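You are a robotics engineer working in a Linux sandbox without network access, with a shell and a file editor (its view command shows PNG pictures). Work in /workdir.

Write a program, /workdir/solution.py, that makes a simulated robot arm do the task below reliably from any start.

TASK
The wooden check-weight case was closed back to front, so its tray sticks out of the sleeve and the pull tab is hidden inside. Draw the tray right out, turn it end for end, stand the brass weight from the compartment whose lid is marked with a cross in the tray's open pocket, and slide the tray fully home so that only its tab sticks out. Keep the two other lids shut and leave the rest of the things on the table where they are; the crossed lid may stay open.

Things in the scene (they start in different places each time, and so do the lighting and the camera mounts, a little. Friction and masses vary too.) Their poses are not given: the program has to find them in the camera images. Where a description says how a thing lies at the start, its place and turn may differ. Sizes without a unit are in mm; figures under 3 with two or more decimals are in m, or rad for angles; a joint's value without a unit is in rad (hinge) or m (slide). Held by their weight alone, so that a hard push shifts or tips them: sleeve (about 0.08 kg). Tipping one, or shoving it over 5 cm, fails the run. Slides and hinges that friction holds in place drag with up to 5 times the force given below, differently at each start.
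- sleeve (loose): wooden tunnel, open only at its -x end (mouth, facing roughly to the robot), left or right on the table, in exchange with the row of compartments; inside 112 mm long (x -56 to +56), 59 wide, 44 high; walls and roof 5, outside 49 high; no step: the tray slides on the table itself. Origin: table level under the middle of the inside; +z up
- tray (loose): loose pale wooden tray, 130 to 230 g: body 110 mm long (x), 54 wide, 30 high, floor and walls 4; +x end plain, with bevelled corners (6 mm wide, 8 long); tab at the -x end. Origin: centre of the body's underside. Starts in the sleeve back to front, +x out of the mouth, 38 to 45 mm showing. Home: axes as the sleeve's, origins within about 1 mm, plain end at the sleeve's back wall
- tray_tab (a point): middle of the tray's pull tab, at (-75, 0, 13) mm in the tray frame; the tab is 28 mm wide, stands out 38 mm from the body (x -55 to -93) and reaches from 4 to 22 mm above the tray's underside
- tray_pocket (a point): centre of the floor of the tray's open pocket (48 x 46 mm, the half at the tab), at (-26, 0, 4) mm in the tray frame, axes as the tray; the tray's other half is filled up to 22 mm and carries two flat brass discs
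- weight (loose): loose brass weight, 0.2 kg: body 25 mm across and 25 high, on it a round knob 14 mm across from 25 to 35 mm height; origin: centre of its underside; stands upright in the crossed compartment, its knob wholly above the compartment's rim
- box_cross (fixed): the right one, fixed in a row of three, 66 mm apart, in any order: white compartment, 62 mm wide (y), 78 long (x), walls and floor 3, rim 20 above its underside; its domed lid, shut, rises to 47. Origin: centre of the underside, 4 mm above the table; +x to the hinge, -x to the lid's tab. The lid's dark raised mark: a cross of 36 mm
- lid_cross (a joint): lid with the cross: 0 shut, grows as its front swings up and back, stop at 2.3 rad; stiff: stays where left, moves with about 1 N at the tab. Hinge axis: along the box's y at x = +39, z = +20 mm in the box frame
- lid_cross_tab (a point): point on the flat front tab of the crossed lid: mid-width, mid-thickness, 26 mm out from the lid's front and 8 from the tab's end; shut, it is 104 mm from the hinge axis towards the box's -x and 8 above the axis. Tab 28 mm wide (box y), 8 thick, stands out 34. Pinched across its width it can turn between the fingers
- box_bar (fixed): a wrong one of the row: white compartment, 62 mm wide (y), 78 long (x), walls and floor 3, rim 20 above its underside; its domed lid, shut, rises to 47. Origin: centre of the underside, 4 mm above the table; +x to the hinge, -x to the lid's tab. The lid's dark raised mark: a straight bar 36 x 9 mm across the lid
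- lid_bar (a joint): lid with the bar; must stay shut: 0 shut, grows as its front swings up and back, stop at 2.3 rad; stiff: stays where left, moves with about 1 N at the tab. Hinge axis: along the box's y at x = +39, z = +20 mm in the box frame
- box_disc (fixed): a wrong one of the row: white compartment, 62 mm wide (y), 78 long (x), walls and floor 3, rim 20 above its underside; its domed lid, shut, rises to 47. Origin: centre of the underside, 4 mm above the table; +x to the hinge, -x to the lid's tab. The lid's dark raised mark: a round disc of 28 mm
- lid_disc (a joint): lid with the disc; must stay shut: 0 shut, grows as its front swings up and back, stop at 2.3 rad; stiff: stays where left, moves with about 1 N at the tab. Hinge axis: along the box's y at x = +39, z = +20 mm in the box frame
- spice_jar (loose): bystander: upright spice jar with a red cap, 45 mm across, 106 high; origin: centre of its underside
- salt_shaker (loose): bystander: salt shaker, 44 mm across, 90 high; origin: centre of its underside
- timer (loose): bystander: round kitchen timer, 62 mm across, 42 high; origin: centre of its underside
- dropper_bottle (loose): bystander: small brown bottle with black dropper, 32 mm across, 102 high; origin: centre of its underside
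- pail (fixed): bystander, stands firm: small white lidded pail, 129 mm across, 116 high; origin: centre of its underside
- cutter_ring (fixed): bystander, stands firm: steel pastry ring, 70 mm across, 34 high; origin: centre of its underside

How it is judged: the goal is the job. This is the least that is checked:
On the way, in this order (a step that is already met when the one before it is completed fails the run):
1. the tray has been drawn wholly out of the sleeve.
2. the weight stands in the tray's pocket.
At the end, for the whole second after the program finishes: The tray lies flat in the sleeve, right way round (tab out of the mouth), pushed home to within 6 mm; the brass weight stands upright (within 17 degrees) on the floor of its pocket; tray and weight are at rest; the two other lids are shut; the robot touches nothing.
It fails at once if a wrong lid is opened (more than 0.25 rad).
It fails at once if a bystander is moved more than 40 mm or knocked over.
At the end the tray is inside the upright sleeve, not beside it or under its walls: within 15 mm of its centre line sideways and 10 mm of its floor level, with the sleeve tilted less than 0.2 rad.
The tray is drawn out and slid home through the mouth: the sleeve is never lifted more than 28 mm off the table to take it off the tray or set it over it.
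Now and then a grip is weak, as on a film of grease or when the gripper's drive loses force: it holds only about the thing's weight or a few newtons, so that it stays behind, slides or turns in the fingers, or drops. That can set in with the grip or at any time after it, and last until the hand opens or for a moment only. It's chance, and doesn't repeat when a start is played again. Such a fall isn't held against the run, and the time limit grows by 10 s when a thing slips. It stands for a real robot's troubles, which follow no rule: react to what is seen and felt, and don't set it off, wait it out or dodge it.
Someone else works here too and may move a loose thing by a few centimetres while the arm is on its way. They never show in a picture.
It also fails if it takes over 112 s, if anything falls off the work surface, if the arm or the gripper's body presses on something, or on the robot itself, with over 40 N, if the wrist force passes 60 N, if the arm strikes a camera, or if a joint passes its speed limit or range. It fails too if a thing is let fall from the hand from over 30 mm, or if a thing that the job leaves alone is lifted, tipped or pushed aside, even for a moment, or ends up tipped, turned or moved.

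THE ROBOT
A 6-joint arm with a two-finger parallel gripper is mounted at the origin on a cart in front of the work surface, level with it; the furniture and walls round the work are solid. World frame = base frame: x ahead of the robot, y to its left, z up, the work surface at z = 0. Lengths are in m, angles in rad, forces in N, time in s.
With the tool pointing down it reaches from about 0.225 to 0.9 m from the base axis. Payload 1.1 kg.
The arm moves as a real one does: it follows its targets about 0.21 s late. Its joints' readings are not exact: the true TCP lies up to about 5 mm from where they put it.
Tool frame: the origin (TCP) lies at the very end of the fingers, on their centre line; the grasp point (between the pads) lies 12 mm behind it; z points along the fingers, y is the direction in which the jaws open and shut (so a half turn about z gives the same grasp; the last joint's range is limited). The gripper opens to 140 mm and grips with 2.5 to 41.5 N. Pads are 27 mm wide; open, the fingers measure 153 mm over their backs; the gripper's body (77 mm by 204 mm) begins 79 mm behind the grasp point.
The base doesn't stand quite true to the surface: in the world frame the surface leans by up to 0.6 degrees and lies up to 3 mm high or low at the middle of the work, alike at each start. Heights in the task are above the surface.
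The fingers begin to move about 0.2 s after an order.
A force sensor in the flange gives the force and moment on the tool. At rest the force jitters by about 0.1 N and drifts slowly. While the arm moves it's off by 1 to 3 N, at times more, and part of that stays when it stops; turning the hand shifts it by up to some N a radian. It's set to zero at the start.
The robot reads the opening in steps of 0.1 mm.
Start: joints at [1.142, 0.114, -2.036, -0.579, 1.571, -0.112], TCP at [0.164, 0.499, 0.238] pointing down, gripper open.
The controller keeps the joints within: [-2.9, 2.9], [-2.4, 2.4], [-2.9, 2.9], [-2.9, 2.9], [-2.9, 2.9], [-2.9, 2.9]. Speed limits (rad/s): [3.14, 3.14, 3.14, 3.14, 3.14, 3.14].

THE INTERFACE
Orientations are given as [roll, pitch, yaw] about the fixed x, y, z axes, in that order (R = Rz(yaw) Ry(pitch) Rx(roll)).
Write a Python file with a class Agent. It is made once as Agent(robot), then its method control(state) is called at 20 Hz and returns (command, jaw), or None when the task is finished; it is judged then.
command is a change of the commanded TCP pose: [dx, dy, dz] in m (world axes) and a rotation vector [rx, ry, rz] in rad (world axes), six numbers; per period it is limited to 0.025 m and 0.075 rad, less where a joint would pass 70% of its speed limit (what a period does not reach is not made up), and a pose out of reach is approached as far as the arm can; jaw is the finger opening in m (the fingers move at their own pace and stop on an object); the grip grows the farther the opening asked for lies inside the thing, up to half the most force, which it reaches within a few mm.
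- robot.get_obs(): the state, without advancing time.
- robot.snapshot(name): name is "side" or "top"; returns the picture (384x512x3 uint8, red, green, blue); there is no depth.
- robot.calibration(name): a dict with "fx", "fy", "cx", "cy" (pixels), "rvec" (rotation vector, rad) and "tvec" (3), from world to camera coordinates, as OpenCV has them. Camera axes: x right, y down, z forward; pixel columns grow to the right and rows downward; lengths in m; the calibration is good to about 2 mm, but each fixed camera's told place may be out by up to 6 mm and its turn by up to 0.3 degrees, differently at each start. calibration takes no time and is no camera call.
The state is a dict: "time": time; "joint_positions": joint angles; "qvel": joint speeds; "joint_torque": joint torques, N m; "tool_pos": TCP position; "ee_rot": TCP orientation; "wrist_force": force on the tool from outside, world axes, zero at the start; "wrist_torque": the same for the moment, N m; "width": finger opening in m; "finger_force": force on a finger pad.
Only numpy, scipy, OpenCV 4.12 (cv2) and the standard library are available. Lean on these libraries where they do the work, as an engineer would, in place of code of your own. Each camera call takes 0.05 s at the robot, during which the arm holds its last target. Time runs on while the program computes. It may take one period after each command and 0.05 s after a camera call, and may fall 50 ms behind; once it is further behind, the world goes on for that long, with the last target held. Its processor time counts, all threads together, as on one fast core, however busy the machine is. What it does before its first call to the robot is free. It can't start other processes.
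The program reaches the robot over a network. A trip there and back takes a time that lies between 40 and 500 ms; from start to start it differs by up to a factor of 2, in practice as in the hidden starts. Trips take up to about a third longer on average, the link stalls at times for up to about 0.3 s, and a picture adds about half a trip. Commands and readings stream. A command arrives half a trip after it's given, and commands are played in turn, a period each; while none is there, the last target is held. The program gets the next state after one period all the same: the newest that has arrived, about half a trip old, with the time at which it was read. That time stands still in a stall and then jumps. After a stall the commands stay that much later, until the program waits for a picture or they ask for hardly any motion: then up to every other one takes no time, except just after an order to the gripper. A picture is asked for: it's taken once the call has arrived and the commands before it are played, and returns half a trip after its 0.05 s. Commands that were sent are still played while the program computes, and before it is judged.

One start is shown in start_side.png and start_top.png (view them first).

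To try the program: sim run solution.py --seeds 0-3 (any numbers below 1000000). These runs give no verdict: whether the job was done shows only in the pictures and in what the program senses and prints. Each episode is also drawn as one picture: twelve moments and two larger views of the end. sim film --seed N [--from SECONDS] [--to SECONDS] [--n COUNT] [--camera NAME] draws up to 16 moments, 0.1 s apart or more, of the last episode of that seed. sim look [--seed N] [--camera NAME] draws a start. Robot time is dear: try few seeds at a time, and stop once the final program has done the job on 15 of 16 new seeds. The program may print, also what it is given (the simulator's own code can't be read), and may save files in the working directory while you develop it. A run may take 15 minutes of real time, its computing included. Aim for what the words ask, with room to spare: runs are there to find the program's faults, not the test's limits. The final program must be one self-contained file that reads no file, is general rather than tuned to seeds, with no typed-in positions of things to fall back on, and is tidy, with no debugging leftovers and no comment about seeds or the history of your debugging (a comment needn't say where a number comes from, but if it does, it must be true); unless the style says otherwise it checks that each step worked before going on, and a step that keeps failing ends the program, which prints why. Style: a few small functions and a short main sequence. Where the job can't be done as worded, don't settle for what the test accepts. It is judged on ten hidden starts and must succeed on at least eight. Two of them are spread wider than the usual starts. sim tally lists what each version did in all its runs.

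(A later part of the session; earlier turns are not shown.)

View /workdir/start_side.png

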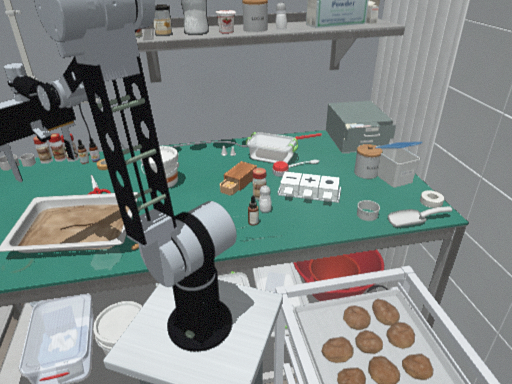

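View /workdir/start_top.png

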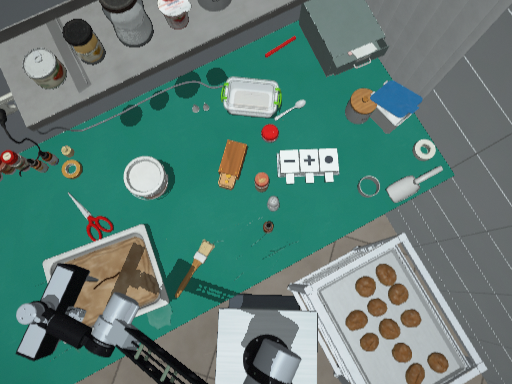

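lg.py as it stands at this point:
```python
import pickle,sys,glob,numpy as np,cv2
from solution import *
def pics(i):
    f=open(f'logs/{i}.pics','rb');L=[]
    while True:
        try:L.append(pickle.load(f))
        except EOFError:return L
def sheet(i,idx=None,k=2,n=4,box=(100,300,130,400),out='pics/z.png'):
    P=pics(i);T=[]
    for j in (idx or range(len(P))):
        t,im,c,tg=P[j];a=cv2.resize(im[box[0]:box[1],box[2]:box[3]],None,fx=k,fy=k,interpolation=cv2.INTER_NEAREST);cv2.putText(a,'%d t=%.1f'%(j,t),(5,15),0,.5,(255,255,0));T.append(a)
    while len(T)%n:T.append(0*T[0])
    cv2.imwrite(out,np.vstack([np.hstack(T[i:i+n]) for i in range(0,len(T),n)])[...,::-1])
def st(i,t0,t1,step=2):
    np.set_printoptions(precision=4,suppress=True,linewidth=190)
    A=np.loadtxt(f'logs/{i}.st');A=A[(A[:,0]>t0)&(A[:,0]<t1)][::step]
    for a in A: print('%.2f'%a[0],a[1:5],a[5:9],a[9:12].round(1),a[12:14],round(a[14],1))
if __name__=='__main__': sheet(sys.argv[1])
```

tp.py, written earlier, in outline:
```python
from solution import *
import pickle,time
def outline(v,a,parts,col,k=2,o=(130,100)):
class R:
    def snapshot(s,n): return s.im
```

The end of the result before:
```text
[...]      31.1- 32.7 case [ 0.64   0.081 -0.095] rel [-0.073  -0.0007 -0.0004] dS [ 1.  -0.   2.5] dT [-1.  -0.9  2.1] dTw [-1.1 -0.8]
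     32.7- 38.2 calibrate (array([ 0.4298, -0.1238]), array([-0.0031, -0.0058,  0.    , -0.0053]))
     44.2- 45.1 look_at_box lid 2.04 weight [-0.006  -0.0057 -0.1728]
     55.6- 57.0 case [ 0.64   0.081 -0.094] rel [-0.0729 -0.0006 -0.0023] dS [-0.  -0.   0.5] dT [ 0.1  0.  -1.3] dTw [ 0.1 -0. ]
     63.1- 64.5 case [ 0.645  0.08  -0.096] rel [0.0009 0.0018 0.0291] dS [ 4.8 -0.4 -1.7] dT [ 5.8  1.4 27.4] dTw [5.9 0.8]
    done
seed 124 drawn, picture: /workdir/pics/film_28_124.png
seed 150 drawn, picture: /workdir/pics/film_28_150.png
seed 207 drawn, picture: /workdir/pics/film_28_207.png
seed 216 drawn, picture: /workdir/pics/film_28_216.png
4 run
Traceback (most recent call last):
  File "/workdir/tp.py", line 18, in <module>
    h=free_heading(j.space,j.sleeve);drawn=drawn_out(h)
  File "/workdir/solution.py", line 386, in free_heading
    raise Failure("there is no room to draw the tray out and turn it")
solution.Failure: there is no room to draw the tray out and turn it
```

```bash
cd /workdir; python3 -c "
from lg import *
sheet('394_3226',k=3,n=4,box=(140,290,260,420));st('394_3226',30.5,35.5,3);print();st('394_3226',59,64,3);print();st('394_3226',67,73,3)"; sim film --seed 124 --from 58 --to 73 --n 12 --camera side
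python3 - <<'E'
from tp import *
from lg import pics
P=pics('1002_3230');r=R();r.im,r.c=P[0][1:3];j=Job(r,Arm(D[0]['st']))
a=cv2.resize(np.ascontiguousarray(r.im[100:300,130:400]),None,fx=4,fy=4);v=j.view
for t in np.arange(-.45,.46,.1):
    h=shift(j.sleeve,0,0,t);c,g=turning_place(j.space,drawn_out(h),h);print(round(t,2),c,g,j.space.at(j.space.clearance(),shift(h,np.r_[-0.19:0.04:0.01])).min())
h=j.sleeve;c,g=turning_place(j.space,drawn_out(h),h)
Q=np.vstack([glide(drawn_out(h),c),glide(c,lined_up(h))]);print(g,tray_room(j.space,Q,h).round(3),tray_room(j.space,Q).round(3))
for p in Q[::3]: outline(v,a,place(TRAY,p),(255,0,255),4)
cv2.imwrite('pics/z2.png',a[...,::-1])
E
```

View /workdir/pics/z.png

View /workdir/pics/z2.png

```text
30.56 [ 0.3974 -0.2608 -0.0569  0.0145] [ 0.3977 -0.1824 -0.5827  0.0147] [-3.9 -2.6 -2.5] [0.046  0.0539] 20.7
30.72 [ 0.397  -0.2814  0.0852  0.0145] [ 0.3978 -0.2054 -0.4256  0.0147] [-2.6 -2.9 -1.6] [0.046  0.0539] 20.7
30.86 [ 0.3967 -0.2903  0.1461  0.0145] [ 0.3978 -0.2261 -0.2829  0.0147] [-2.6 -1.9 -1.8] [0.046  0.0539] 20.7
31.57 [ 0.3996 -0.2899  0.1464  0.0145] [ 0.3967 -0.2888  0.1423  0.0146] [-1.4 -2.3 -1.8] [0.046  0.0539] 20.7
31.73 [ 0.4063 -0.2889  0.1464  0.0145] [ 0.3967 -0.2896  0.1456  0.0146] [-1.7 -2.  -2.1] [0.046  0.0539] 20.7
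31.88 [ 0.4136 -0.2878  0.1464  0.0145] [ 0.397  -0.29    0.1461  0.0145] [-1.8 -2.4 -1.7] [0.046  0.0539] 20.7
32.02 [ 0.4208 -0.2868  0.1464  0.0145] [ 0.3987 -0.2905  0.1449  0.0145] [-2.3 -2.3 -1.5] [0.046  0.0539] 20.7
32.16 [ 0.428  -0.2857  0.1464  0.0145] [ 0.4038 -0.2898  0.1452  0.0145] [-1.9 -2.6 -2.1] [0.046  0.0539] 20.7
32.31 [ 0.4353 -0.2847  0.1464  0.0145] [ 0.4106 -0.2885  0.1461  0.0145] [-1.4 -3.  -1.4] [0.046  0.0539] 20.7
32.48 [ 0.4425 -0.2836  0.1464  0.0145] [ 0.4184 -0.2872  0.1465  0.0145] [-1.7 -1.8 -2.2] [0.046  0.0539] 20.7
32.62 [ 0.4492 -0.2826  0.1464  0.0145] [ 0.4254 -0.2861  0.1466  0.0145] [-2.2 -2.7 -1.3] [0.046  0.0539] 20.7
32.78 [ 0.4521 -0.2822  0.1464  0.0145] [ 0.433  -0.285   0.1465  0.0145] [-1.6 -2.3 -2. ] [0.046  0.0539] 20.7
32.92 [ 0.4521 -0.2822  0.1464  0.0139] [ 0.4398 -0.284   0.1465  0.0145] [-2.  -2.4 -1.7] [0.046  0.0539] 20.7
33.08 [ 0.4521 -0.2822  0.1464  0.0135] [ 0.4468 -0.283   0.1467  0.0145] [-1.1 -2.8 -2. ] [0.046  0.0539] 20.7
33.23 [ 0.4521 -0.2822  0.1464  0.0135] [ 0.4506 -0.2824  0.1467  0.0144] [-1.6 -2.4 -1.3] [0.046  0.0539] 20.7
33.38 [ 0.4521 -0.2822  0.1464  0.0135] [ 0.4516 -0.2822  0.1465  0.014 ] [-1.7 -1.9 -1.7] [0.046  0.0539] 20.7
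33.52 [ 0.4521 -0.2822  0.1464  0.013 ] [ 0.4518 -0.2821  0.1463  0.0136] [-1.4 -2.2 -1.8] [0.046  0.0539] 20.7
33.68 [ 0.4521 -0.2822  0.1464  0.0123] [ 0.4519 -0.2821  0.1463  0.0134] [-1.8 -2.2 -1.5] [0.046  0.0539] 20.7
33.83 [ 0.4521 -0.2822  0.1464  0.0115] [ 0.4519 -0.2821  0.1463  0.0134] [-1.6 -2.3 -1.5] [0.046  0.0539] 20.7
33.98 [ 0.4521 -0.2822  0.1464  0.0111] [ 0.452  -0.2821  0.1464  0.0131] [-1.7 -2.3 -1.7] [0.046  0.0539] 20.7
34.12 [ 0.4521 -0.2822  0.1464  0.0104] [ 0.452  -0.2821  0.1464  0.0124] [-1.6 -2.1 -1.1] [0.046  0.0539] 20.7
34.27 [ 0.4521 -0.2822  0.1464  0.0098] [ 0.4521 -0.2821  0.1464  0.0118] [-1.8 -2.2 -1.2] [0.046  0.0539] 20.7
34.42 [ 0.4521 -0.2822  0.1464  0.0095] [ 0.4521 -0.2821  0.1464  0.0112] [-1.8 -2.4 -1.3] [0.046  0.0539] 20.7
34.57 [ 0.4521 -0.2822  0.1464  0.0095] [ 0.4521 -0.2821  0.1464  0.0107] [-1.4 -2.5 -1.6] [0.046  0.0539] 20.7
34.73 [ 0.4521 -0.2822  0.1464  0.0095] [ 0.4521 -0.2821  0.1464  0.01  ] [-1.6 -2.5 -1.1] [0.0699 0.0539] 20.7
34.88 [ 0.4521 -0.2822  0.1464  0.0095] [ 0.4521 -0.2821  0.1464  0.0096] [-1.8 -2.2 -1.4] [0.0699 0.0539] 20.7
35.03 [ 0.4521 -0.2822  0.1464  0.0095] [ 0.4521 -0.2821  0.1464  0.0096] [-1.6 -2.1 -1.6] [0.0699 0.0539] 20.7
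35.17 [ 0.4521 -0.2822  0.1464  0.0095] [ 0.4523 -0.2823  0.1464  0.0097] [-1.7 -2.2  0.5] [0.0699 0.0575] 0.0
35.33 [ 0.4521 -0.2822  0.1464  0.0261] [ 0.4527 -0.2826  0.1464  0.0099] [-1.7 -2.1  0.3] [0.0699 0.0693] 0.0
35.48 [ 0.4521 -0.2822  0.1464  0.0646] [ 0.4527 -0.2826  0.1464  0.0099] [-1.7 -2.1  0.5] [0.0699 0.0698] 0.0

59.02 [ 0.4199 -0.1635  0.0878  0.0572] [ 0.3818 -0.0696  0.0689  0.0588] [-2.4 -2.9 -2.2] [0.0045 0.0118] 20.8
59.16 [ 0.4198 -0.1931  0.0919  0.057 ] [ 0.3991 -0.0887  0.0747  0.0586] [-2.  -2.2 -1.8] [0.0045 0.0118] 20.8
59.33 [ 0.4198 -0.2227  0.096   0.0569] [ 0.4153 -0.1167  0.0824  0.0583] [-1.1 -1.5 -2. ] [0.0045 0.0118] 20.8
59.48 [ 0.4252 -0.2514  0.1095  0.0568] [ 0.4189 -0.1447  0.0865  0.0581] [-0.3 -2.4 -2.6] [0.0045 0.0118] 20.8
59.62 [ 0.4277 -0.2786  0.132   0.0567] [ 0.4199 -0.1707  0.0899  0.0579] [-2.6 -2.1 -1.5] [0.0045 0.0118] 20.7
59.78 [ 0.4198 -0.2871  0.1497  0.0567] [ 0.4202 -0.2034  0.0943  0.0577] [-1.5 -2.9 -2. ] [0.0045 0.0118] 20.8
59.93 [ 0.4204 -0.2869  0.1497  0.0567] [ 0.4226 -0.2325  0.1031  0.0575] [-1.8 -2.9 -1.7] [0.0045 0.0118] 20.7
60.07 [ 0.4209 -0.2868  0.1497  0.056 ] [ 0.4261 -0.2576  0.1187  0.0576] [-0.5 -3.8 -1.7] [0.0045 0.0118] 20.8
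60.67 [ 0.4209 -0.2868  0.1497  0.049 ] [ 0.4209 -0.2862  0.1501  0.0567] [-1.  -2.3 -1.8] [0.0045 0.0118] 20.7
60.83 [ 0.4209 -0.2868  0.1497  0.0374] [ 0.4209 -0.2865  0.15    0.0567] [-1.2 -2.2 -1.6] [0.0045 0.0118] 20.8
60.98 [ 0.4209 -0.2868  0.1497  0.0305] [ 0.4209 -0.2866  0.1499  0.0552] [-1.6 -2.4 -1.2] [0.0045 0.0118] 20.7
61.12 [ 0.4209 -0.2868  0.1497  0.0297] [ 0.4218 -0.2875  0.1498  0.0499] [-1.2 -2.9 -1.4] [0.0045 0.0118] 20.7
61.27 [ 0.4209 -0.2868  0.1497  0.0297] [ 0.4235 -0.2889  0.1498  0.0425] [-0.9 -3.2  4.6] [0.0045 0.0118] 20.8
61.43 [ 0.4209 -0.2868  0.1497  0.0297] [ 0.4201 -0.2862  0.1496  0.0319] [-1.8 -2.2 -2.2] [0.0045 0.0118] 20.8
61.58 [ 0.4209 -0.2868  0.1497  0.0297] [ 0.4204 -0.2865  0.1496  0.03  ] [-1.9 -2.7 -1.7] [0.0045 0.0118] 20.8
61.72 [ 0.4209 -0.2868  0.1497  0.0292] [ 0.4207 -0.2867  0.1496  0.0299] [-1.6 -2.6 -1.7] [0.0045 0.0118] 20.7
61.88 [ 0.4209 -0.2868  0.1497  0.0285] [ 0.4208 -0.2868  0.1496  0.0298] [-1.8 -2.5 -1.8] [0.0045 0.0118] 20.7
62.02 [ 0.4209 -0.2868  0.1497  0.0277] [ 0.4208 -0.2868  0.1496  0.0297] [-1.9 -2.5 -1.7] [0.0045 0.0118] 20.7
62.17 [ 0.4209 -0.2868  0.1497  0.0274] [ 0.4208 -0.2868  0.1496  0.0294] [-1.9 -2.5 -1.6] [0.0045 0.0118] 20.8
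62.33 [ 0.4209 -0.2868  0.1497  0.0267] [ 0.4208 -0.2868  0.1496  0.0286] [-2.  -2.5 -1.6] [0.0045 0.0118] 20.7
62.48 [ 0.4209 -0.2868  0.1497  0.026 ] [ 0.4208 -0.2868  0.1496  0.028 ] [-2.  -2.5 -1.2] [0.0045 0.0118] 20.8
62.63 [ 0.4209 -0.2868  0.1497  0.0254] [ 0.4209 -0.2868  0.1496  0.0274] [-1.5 -2.4 -1.2] [0.0045 0.0118] 20.8
62.78 [ 0.4209 -0.2868  0.1497  0.0249] [ 0.4209 -0.2869  0.1496  0.0268] [-1.7 -2.2 -1. ] [0.0045 0.0118] 20.8
62.93 [ 0.4209 -0.2868  0.1497  0.0242] [ 0.4209 -0.2869  0.1496  0.0262] [-1.6 -2.3 -1.1] [0.0045 0.0118] 20.7
63.08 [ 0.4209 -0.2868  0.1497  0.0236] [ 0.421  -0.2869  0.1496  0.0256] [-1.6 -2.  -1.4] [0.0045 0.0118] 20.7
63.23 [ 0.4209 -0.2868  0.1497  0.0231] [ 0.421  -0.2869  0.1496  0.0251] [-1.7 -1.8 -1.4] [0.0045 0.0118] 20.8
63.38 [ 0.4209 -0.2868  0.1497  0.0253] [ 0.4212 -0.2871  0.1496  0.0248] [-2.2 -1.5  2.4] [0.0045 0.0118] 20.8
63.51 [ 0.4209 -0.2868  0.1497  0.0253] [ 0.4214 -0.2873  0.1496  0.0247] [-2.8 -1.3  6.1] [0.0238 0.0118] 20.7
63.68 [ 0.4209 -0.2868  0.1497  0.0253] [ 0.4217 -0.2875  0.1497  0.0246] [-3.6 -0.9  9.4] [0.0238 0.0118] 20.8
63.83 [ 0.4209 -0.2868  0.1497  0.0253] [ 0.4216 -0.2874  0.1496  0.0247] [-2.9 -1.5  5.5] [0.0238 0.0118] 20.8
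63.98 [ 0.4209 -0.2868  0.1497  0.028 ] [ 0.4209 -0.2868  0.1496  0.0244] [-1.8 -2.2  0.2] [0.0238 0.0207] 0.0

67.01 [ 0.3509 -0.2952  0.1916  0.054 ] [ 0.3583 -0.3086  0.1857  0.1342] [-2.2 -1.6  0.3] [0.05 0.05] 0.0
67.66 [ 0.3509 -0.2952  0.1916  0.0473] [ 0.3504 -0.2957  0.1907  0.0566] [-1.  -2.2  0.1] [0.05 0.05] 0.0
67.81 [ 0.3509 -0.2952  0.1916  0.0317] [ 0.3511 -0.2959  0.1913  0.0555] [-1.5 -2.4  0.7] [0.05 0.05] 0.0
67.95 [ 0.3509 -0.2952  0.1916  0.0162] [ 0.3513 -0.2958  0.1916  0.0543] [-1.7 -2.4  0.1] [0.05 0.05] 0.0
68.10 [ 0.3509 -0.2952  0.1916  0.0095] [ 0.3514 -0.2958  0.1918  0.0479] [-1.4 -2.3 -0.4] [0.05 0.05] 0.0
68.26 [ 0.3509 -0.2952  0.1916  0.0095] [ 0.351  -0.2954  0.1918  0.0338] [-1.5 -2.4  0.5] [0.05 0.05] 0.0
68.41 [ 0.3509 -0.2952  0.1916  0.0095] [ 0.3506 -0.295   0.1917  0.0198] [-1.8 -1.8 -0.2] [0.05 0.05] 0.0
68.53 [ 0.3509 -0.2952  0.1916  0.0095] [ 0.3505 -0.2948  0.1917  0.0126] [-2.  -1.9  0.4] [0.05 0.05] 0.0
68.69 [ 0.3509 -0.2952  0.1916  0.0095] [ 0.3508 -0.2952  0.1917  0.0103] [-1.9 -2.6  0.2] [0.02 0.05] 0.0
68.85 [ 0.3509 -0.2952  0.1916  0.0095] [ 0.351  -0.2954  0.1918  0.01  ] [-1.6 -2.4 -0.1] [0.02 0.05] 0.0
69.01 [ 0.3509 -0.2952  0.1916  0.0095] [ 0.351  -0.2954  0.1916  0.0097] [-1.4 -2.3  0.1] [0.02 0.05] 0.0
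69.15 [ 0.3509 -0.2952  0.1916  0.0095] [ 0.3509 -0.2953  0.1916  0.0096] [-1.4 -2.   0.1] [0.02   0.0452] 0.0
69.30 [ 0.3509 -0.2952  0.1916  0.0095] [ 0.3509 -0.2953  0.1914  0.0095] [-1.5 -2.6  0.1] [0.02   0.0275] 20.6
69.45 [ 0.3509 -0.2952  0.1916  0.0095] [ 0.3509 -0.2953  0.1914  0.0095] [-1.5 -2.5  0.3] [0.02   0.0275] 20.6
69.60 [ 0.3539 -0.295   0.1916  0.0095] [ 0.3509 -0.2953  0.1914  0.0095] [-1.6 -2.6  0.6] [0.02   0.0275] 20.6
69.75 [ 0.3608 -0.2944  0.1916  0.0095] [ 0.3509 -0.2953  0.1914  0.0095] [-1.6 -2.6  0.6] [0.02   0.0275] 20.6
69.90 [ 0.3682 -0.2938  0.1916  0.0094] [ 0.3509 -0.2953  0.1915  0.0095] [-2.2 -3.1  1.1] [0.02   0.0275] 20.6
70.05 [ 0.3756 -0.2932  0.1916  0.0094] [ 0.3526 -0.2946  0.1912  0.0091] [-3.1 -3.2  1.6] [0.02   0.0275] 20.6
70.21 [ 0.3831 -0.2925  0.1916  0.0094] [ 0.359  -0.2944  0.1916  0.0093] [-3.7 -1.8  2.3] [0.02   0.0275] 20.6
70.36 [ 0.3905 -0.2919  0.1916  0.0094] [ 0.3664 -0.294   0.1919  0.0094] [-3.1 -2.6  3. ] [0.02   0.0275] 20.5
70.50 [ 0.3979 -0.2913  0.1916  0.0093] [ 0.3734 -0.2936  0.1919  0.0095] [-3.3 -2.4  4.2] [0.02   0.0275] 20.6
70.64 [ 0.4053 -0.2907  0.1916  0.0093] [ 0.3804 -0.2931  0.1917  0.0095] [-3.8 -2.5  5.1] [0.02   0.0275] 20.6
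70.80 [ 0.4127 -0.2901  0.1916  0.0093] [ 0.3882 -0.2925  0.1916  0.0095] [-3.6 -2.5  5.1] [0.02   0.0275] 20.6
70.96 [ 0.4202 -0.2894  0.1916  0.0093] [ 0.3961 -0.2918  0.1916  0.0095] [-4.3 -2.3  5.9] [0.02   0.0275] 20.6
71.11 [ 0.4276 -0.2888  0.1916  0.0092] [ 0.4035 -0.2912  0.1916  0.0095] [-4.8 -2.6  5.6] [0.02   0.0275] 20.6
71.26 [ 0.435  -0.2882  0.1916  0.0092] [ 0.411  -0.2906  0.1916  0.0095] [-4.8 -3.   5.5] [0.02   0.0275] 20.6
71.39 [ 0.4424 -0.2876  0.1916  0.0092] [ 0.4176 -0.29    0.1916  0.0095] [-4.7 -2.6  5.3] [0.02   0.0275] 20.6
71.56 [ 0.4499 -0.287   0.1916  0.0092] [ 0.4259 -0.2894  0.1916  0.0095] [-3.6 -3.1  5.6] [0.02   0.0275] 20.6
71.70 [ 0.4573 -0.2863  0.1916  0.0091] [ 0.4329 -0.2888  0.1916  0.0095] [-3.8 -2.2  6.1] [0.02   0.0275] 20.6
71.86 [ 0.4617 -0.286   0.1916  0.0091] [ 0.4408 -0.2882  0.1916  0.0095] [-4.5 -2.9  5.8] [0.02   0.0275] 20.6
71.98 [ 0.4622 -0.2859  0.1916  0.0091] [ 0.4469 -0.2876  0.1915  0.0095] [-5.  -2.9  5.8] [0.02   0.0275] 20.6
72.16 [ 0.4622 -0.2859  0.1916  0.0091] [ 0.4554 -0.287   0.1915  0.0096] [-4.  -2.8  5.5] [0.02   0.0275] 20.6
72.30 [ 0.4622 -0.2859  0.1916  0.0091] [ 0.4601 -0.2866  0.1917  0.0096] [-4.4 -2.7  6.6] [0.0435 0.0275] 20.6
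72.46 [ 0.4622 -0.2859  0.1916  0.0091] [ 0.4621 -0.2864  0.1916  0.0096] [-4.2 -2.9  6.2] [0.0435 0.0275] 20.6
72.60 [ 0.4622 -0.2859  0.1916  0.0091] [ 0.4625 -0.2864  0.1915  0.0096] [-4.4 -2.8  5.8] [0.0435 0.0275] 20.6
72.74 [ 0.4622 -0.2859  0.1916  0.0091] [ 0.4626 -0.2858  0.1916  0.0092] [-1.6 -1.9 -0.7] [0.0435 0.0311] 0.0
72.91 [ 0.4622 -0.2859  0.1916  0.0257] [ 0.4624 -0.2853  0.1921  0.0085] [-1.9 -2.6  0.2] [0.0435 0.0431] 0.0
picture: /workdir/pics/part_0_124.png
-0.45 [ 0.5830283   0.30833296 -1.95907676] -0.019469983422922568 -0.0055962159059154476
-0.35 [0.48284363 0.32515119 1.28251589] -0.013659198414424242 -0.009371240421404817
-0.25 [ 0.48450953  0.29143894 -1.75907676] -0.014678283018803808 -0.004406216965243359
-0.15 [ 0.30796589  0.08366639 -1.65907676] -0.009229217409305435 0.01703863993285959
-0.05 [ 0.30310886  0.09762676 -1.55907676] -0.011428968968671212 0.03601202794103249
0.05 [0.42977776 0.18529345 1.68251589] -0.004732043714457335 0.054104423145335916
0.15 [0.42406578 0.18678216 1.78251589] -0.001741530316971648 0.044298510784571254
0.25 [ 0.46390374  0.31594048 -1.25907676] -0.009697799286892576 0.031309019813251515
0.35 [0.43309334 0.34144299 1.98251589] -0.01591324898339572 0.014483246772758817
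0.45 [ 0.42017367  0.32028771 -1.05907676] -0.021801947572498086 -0.006743213688385253
-0.009462585190600604 [ 0.011  0.015  0.009  0.006  0.009  0.017  0.013  0.007  0.006  0.009
  0.008  0.012  0.012  0.011  0.008  0.007  0.006 -0.005 -0.001 -0.009
  0.004  0.013  0.015  0.018] [ 0.011  0.016  0.022  0.028  0.025  0.017  0.013  0.007  0.006  0.009
  0.008  0.015  0.015  0.011  0.008  0.007  0.006 -0.005 -0.001 -0.009
  0.004  0.013  0.015  0.018]
```

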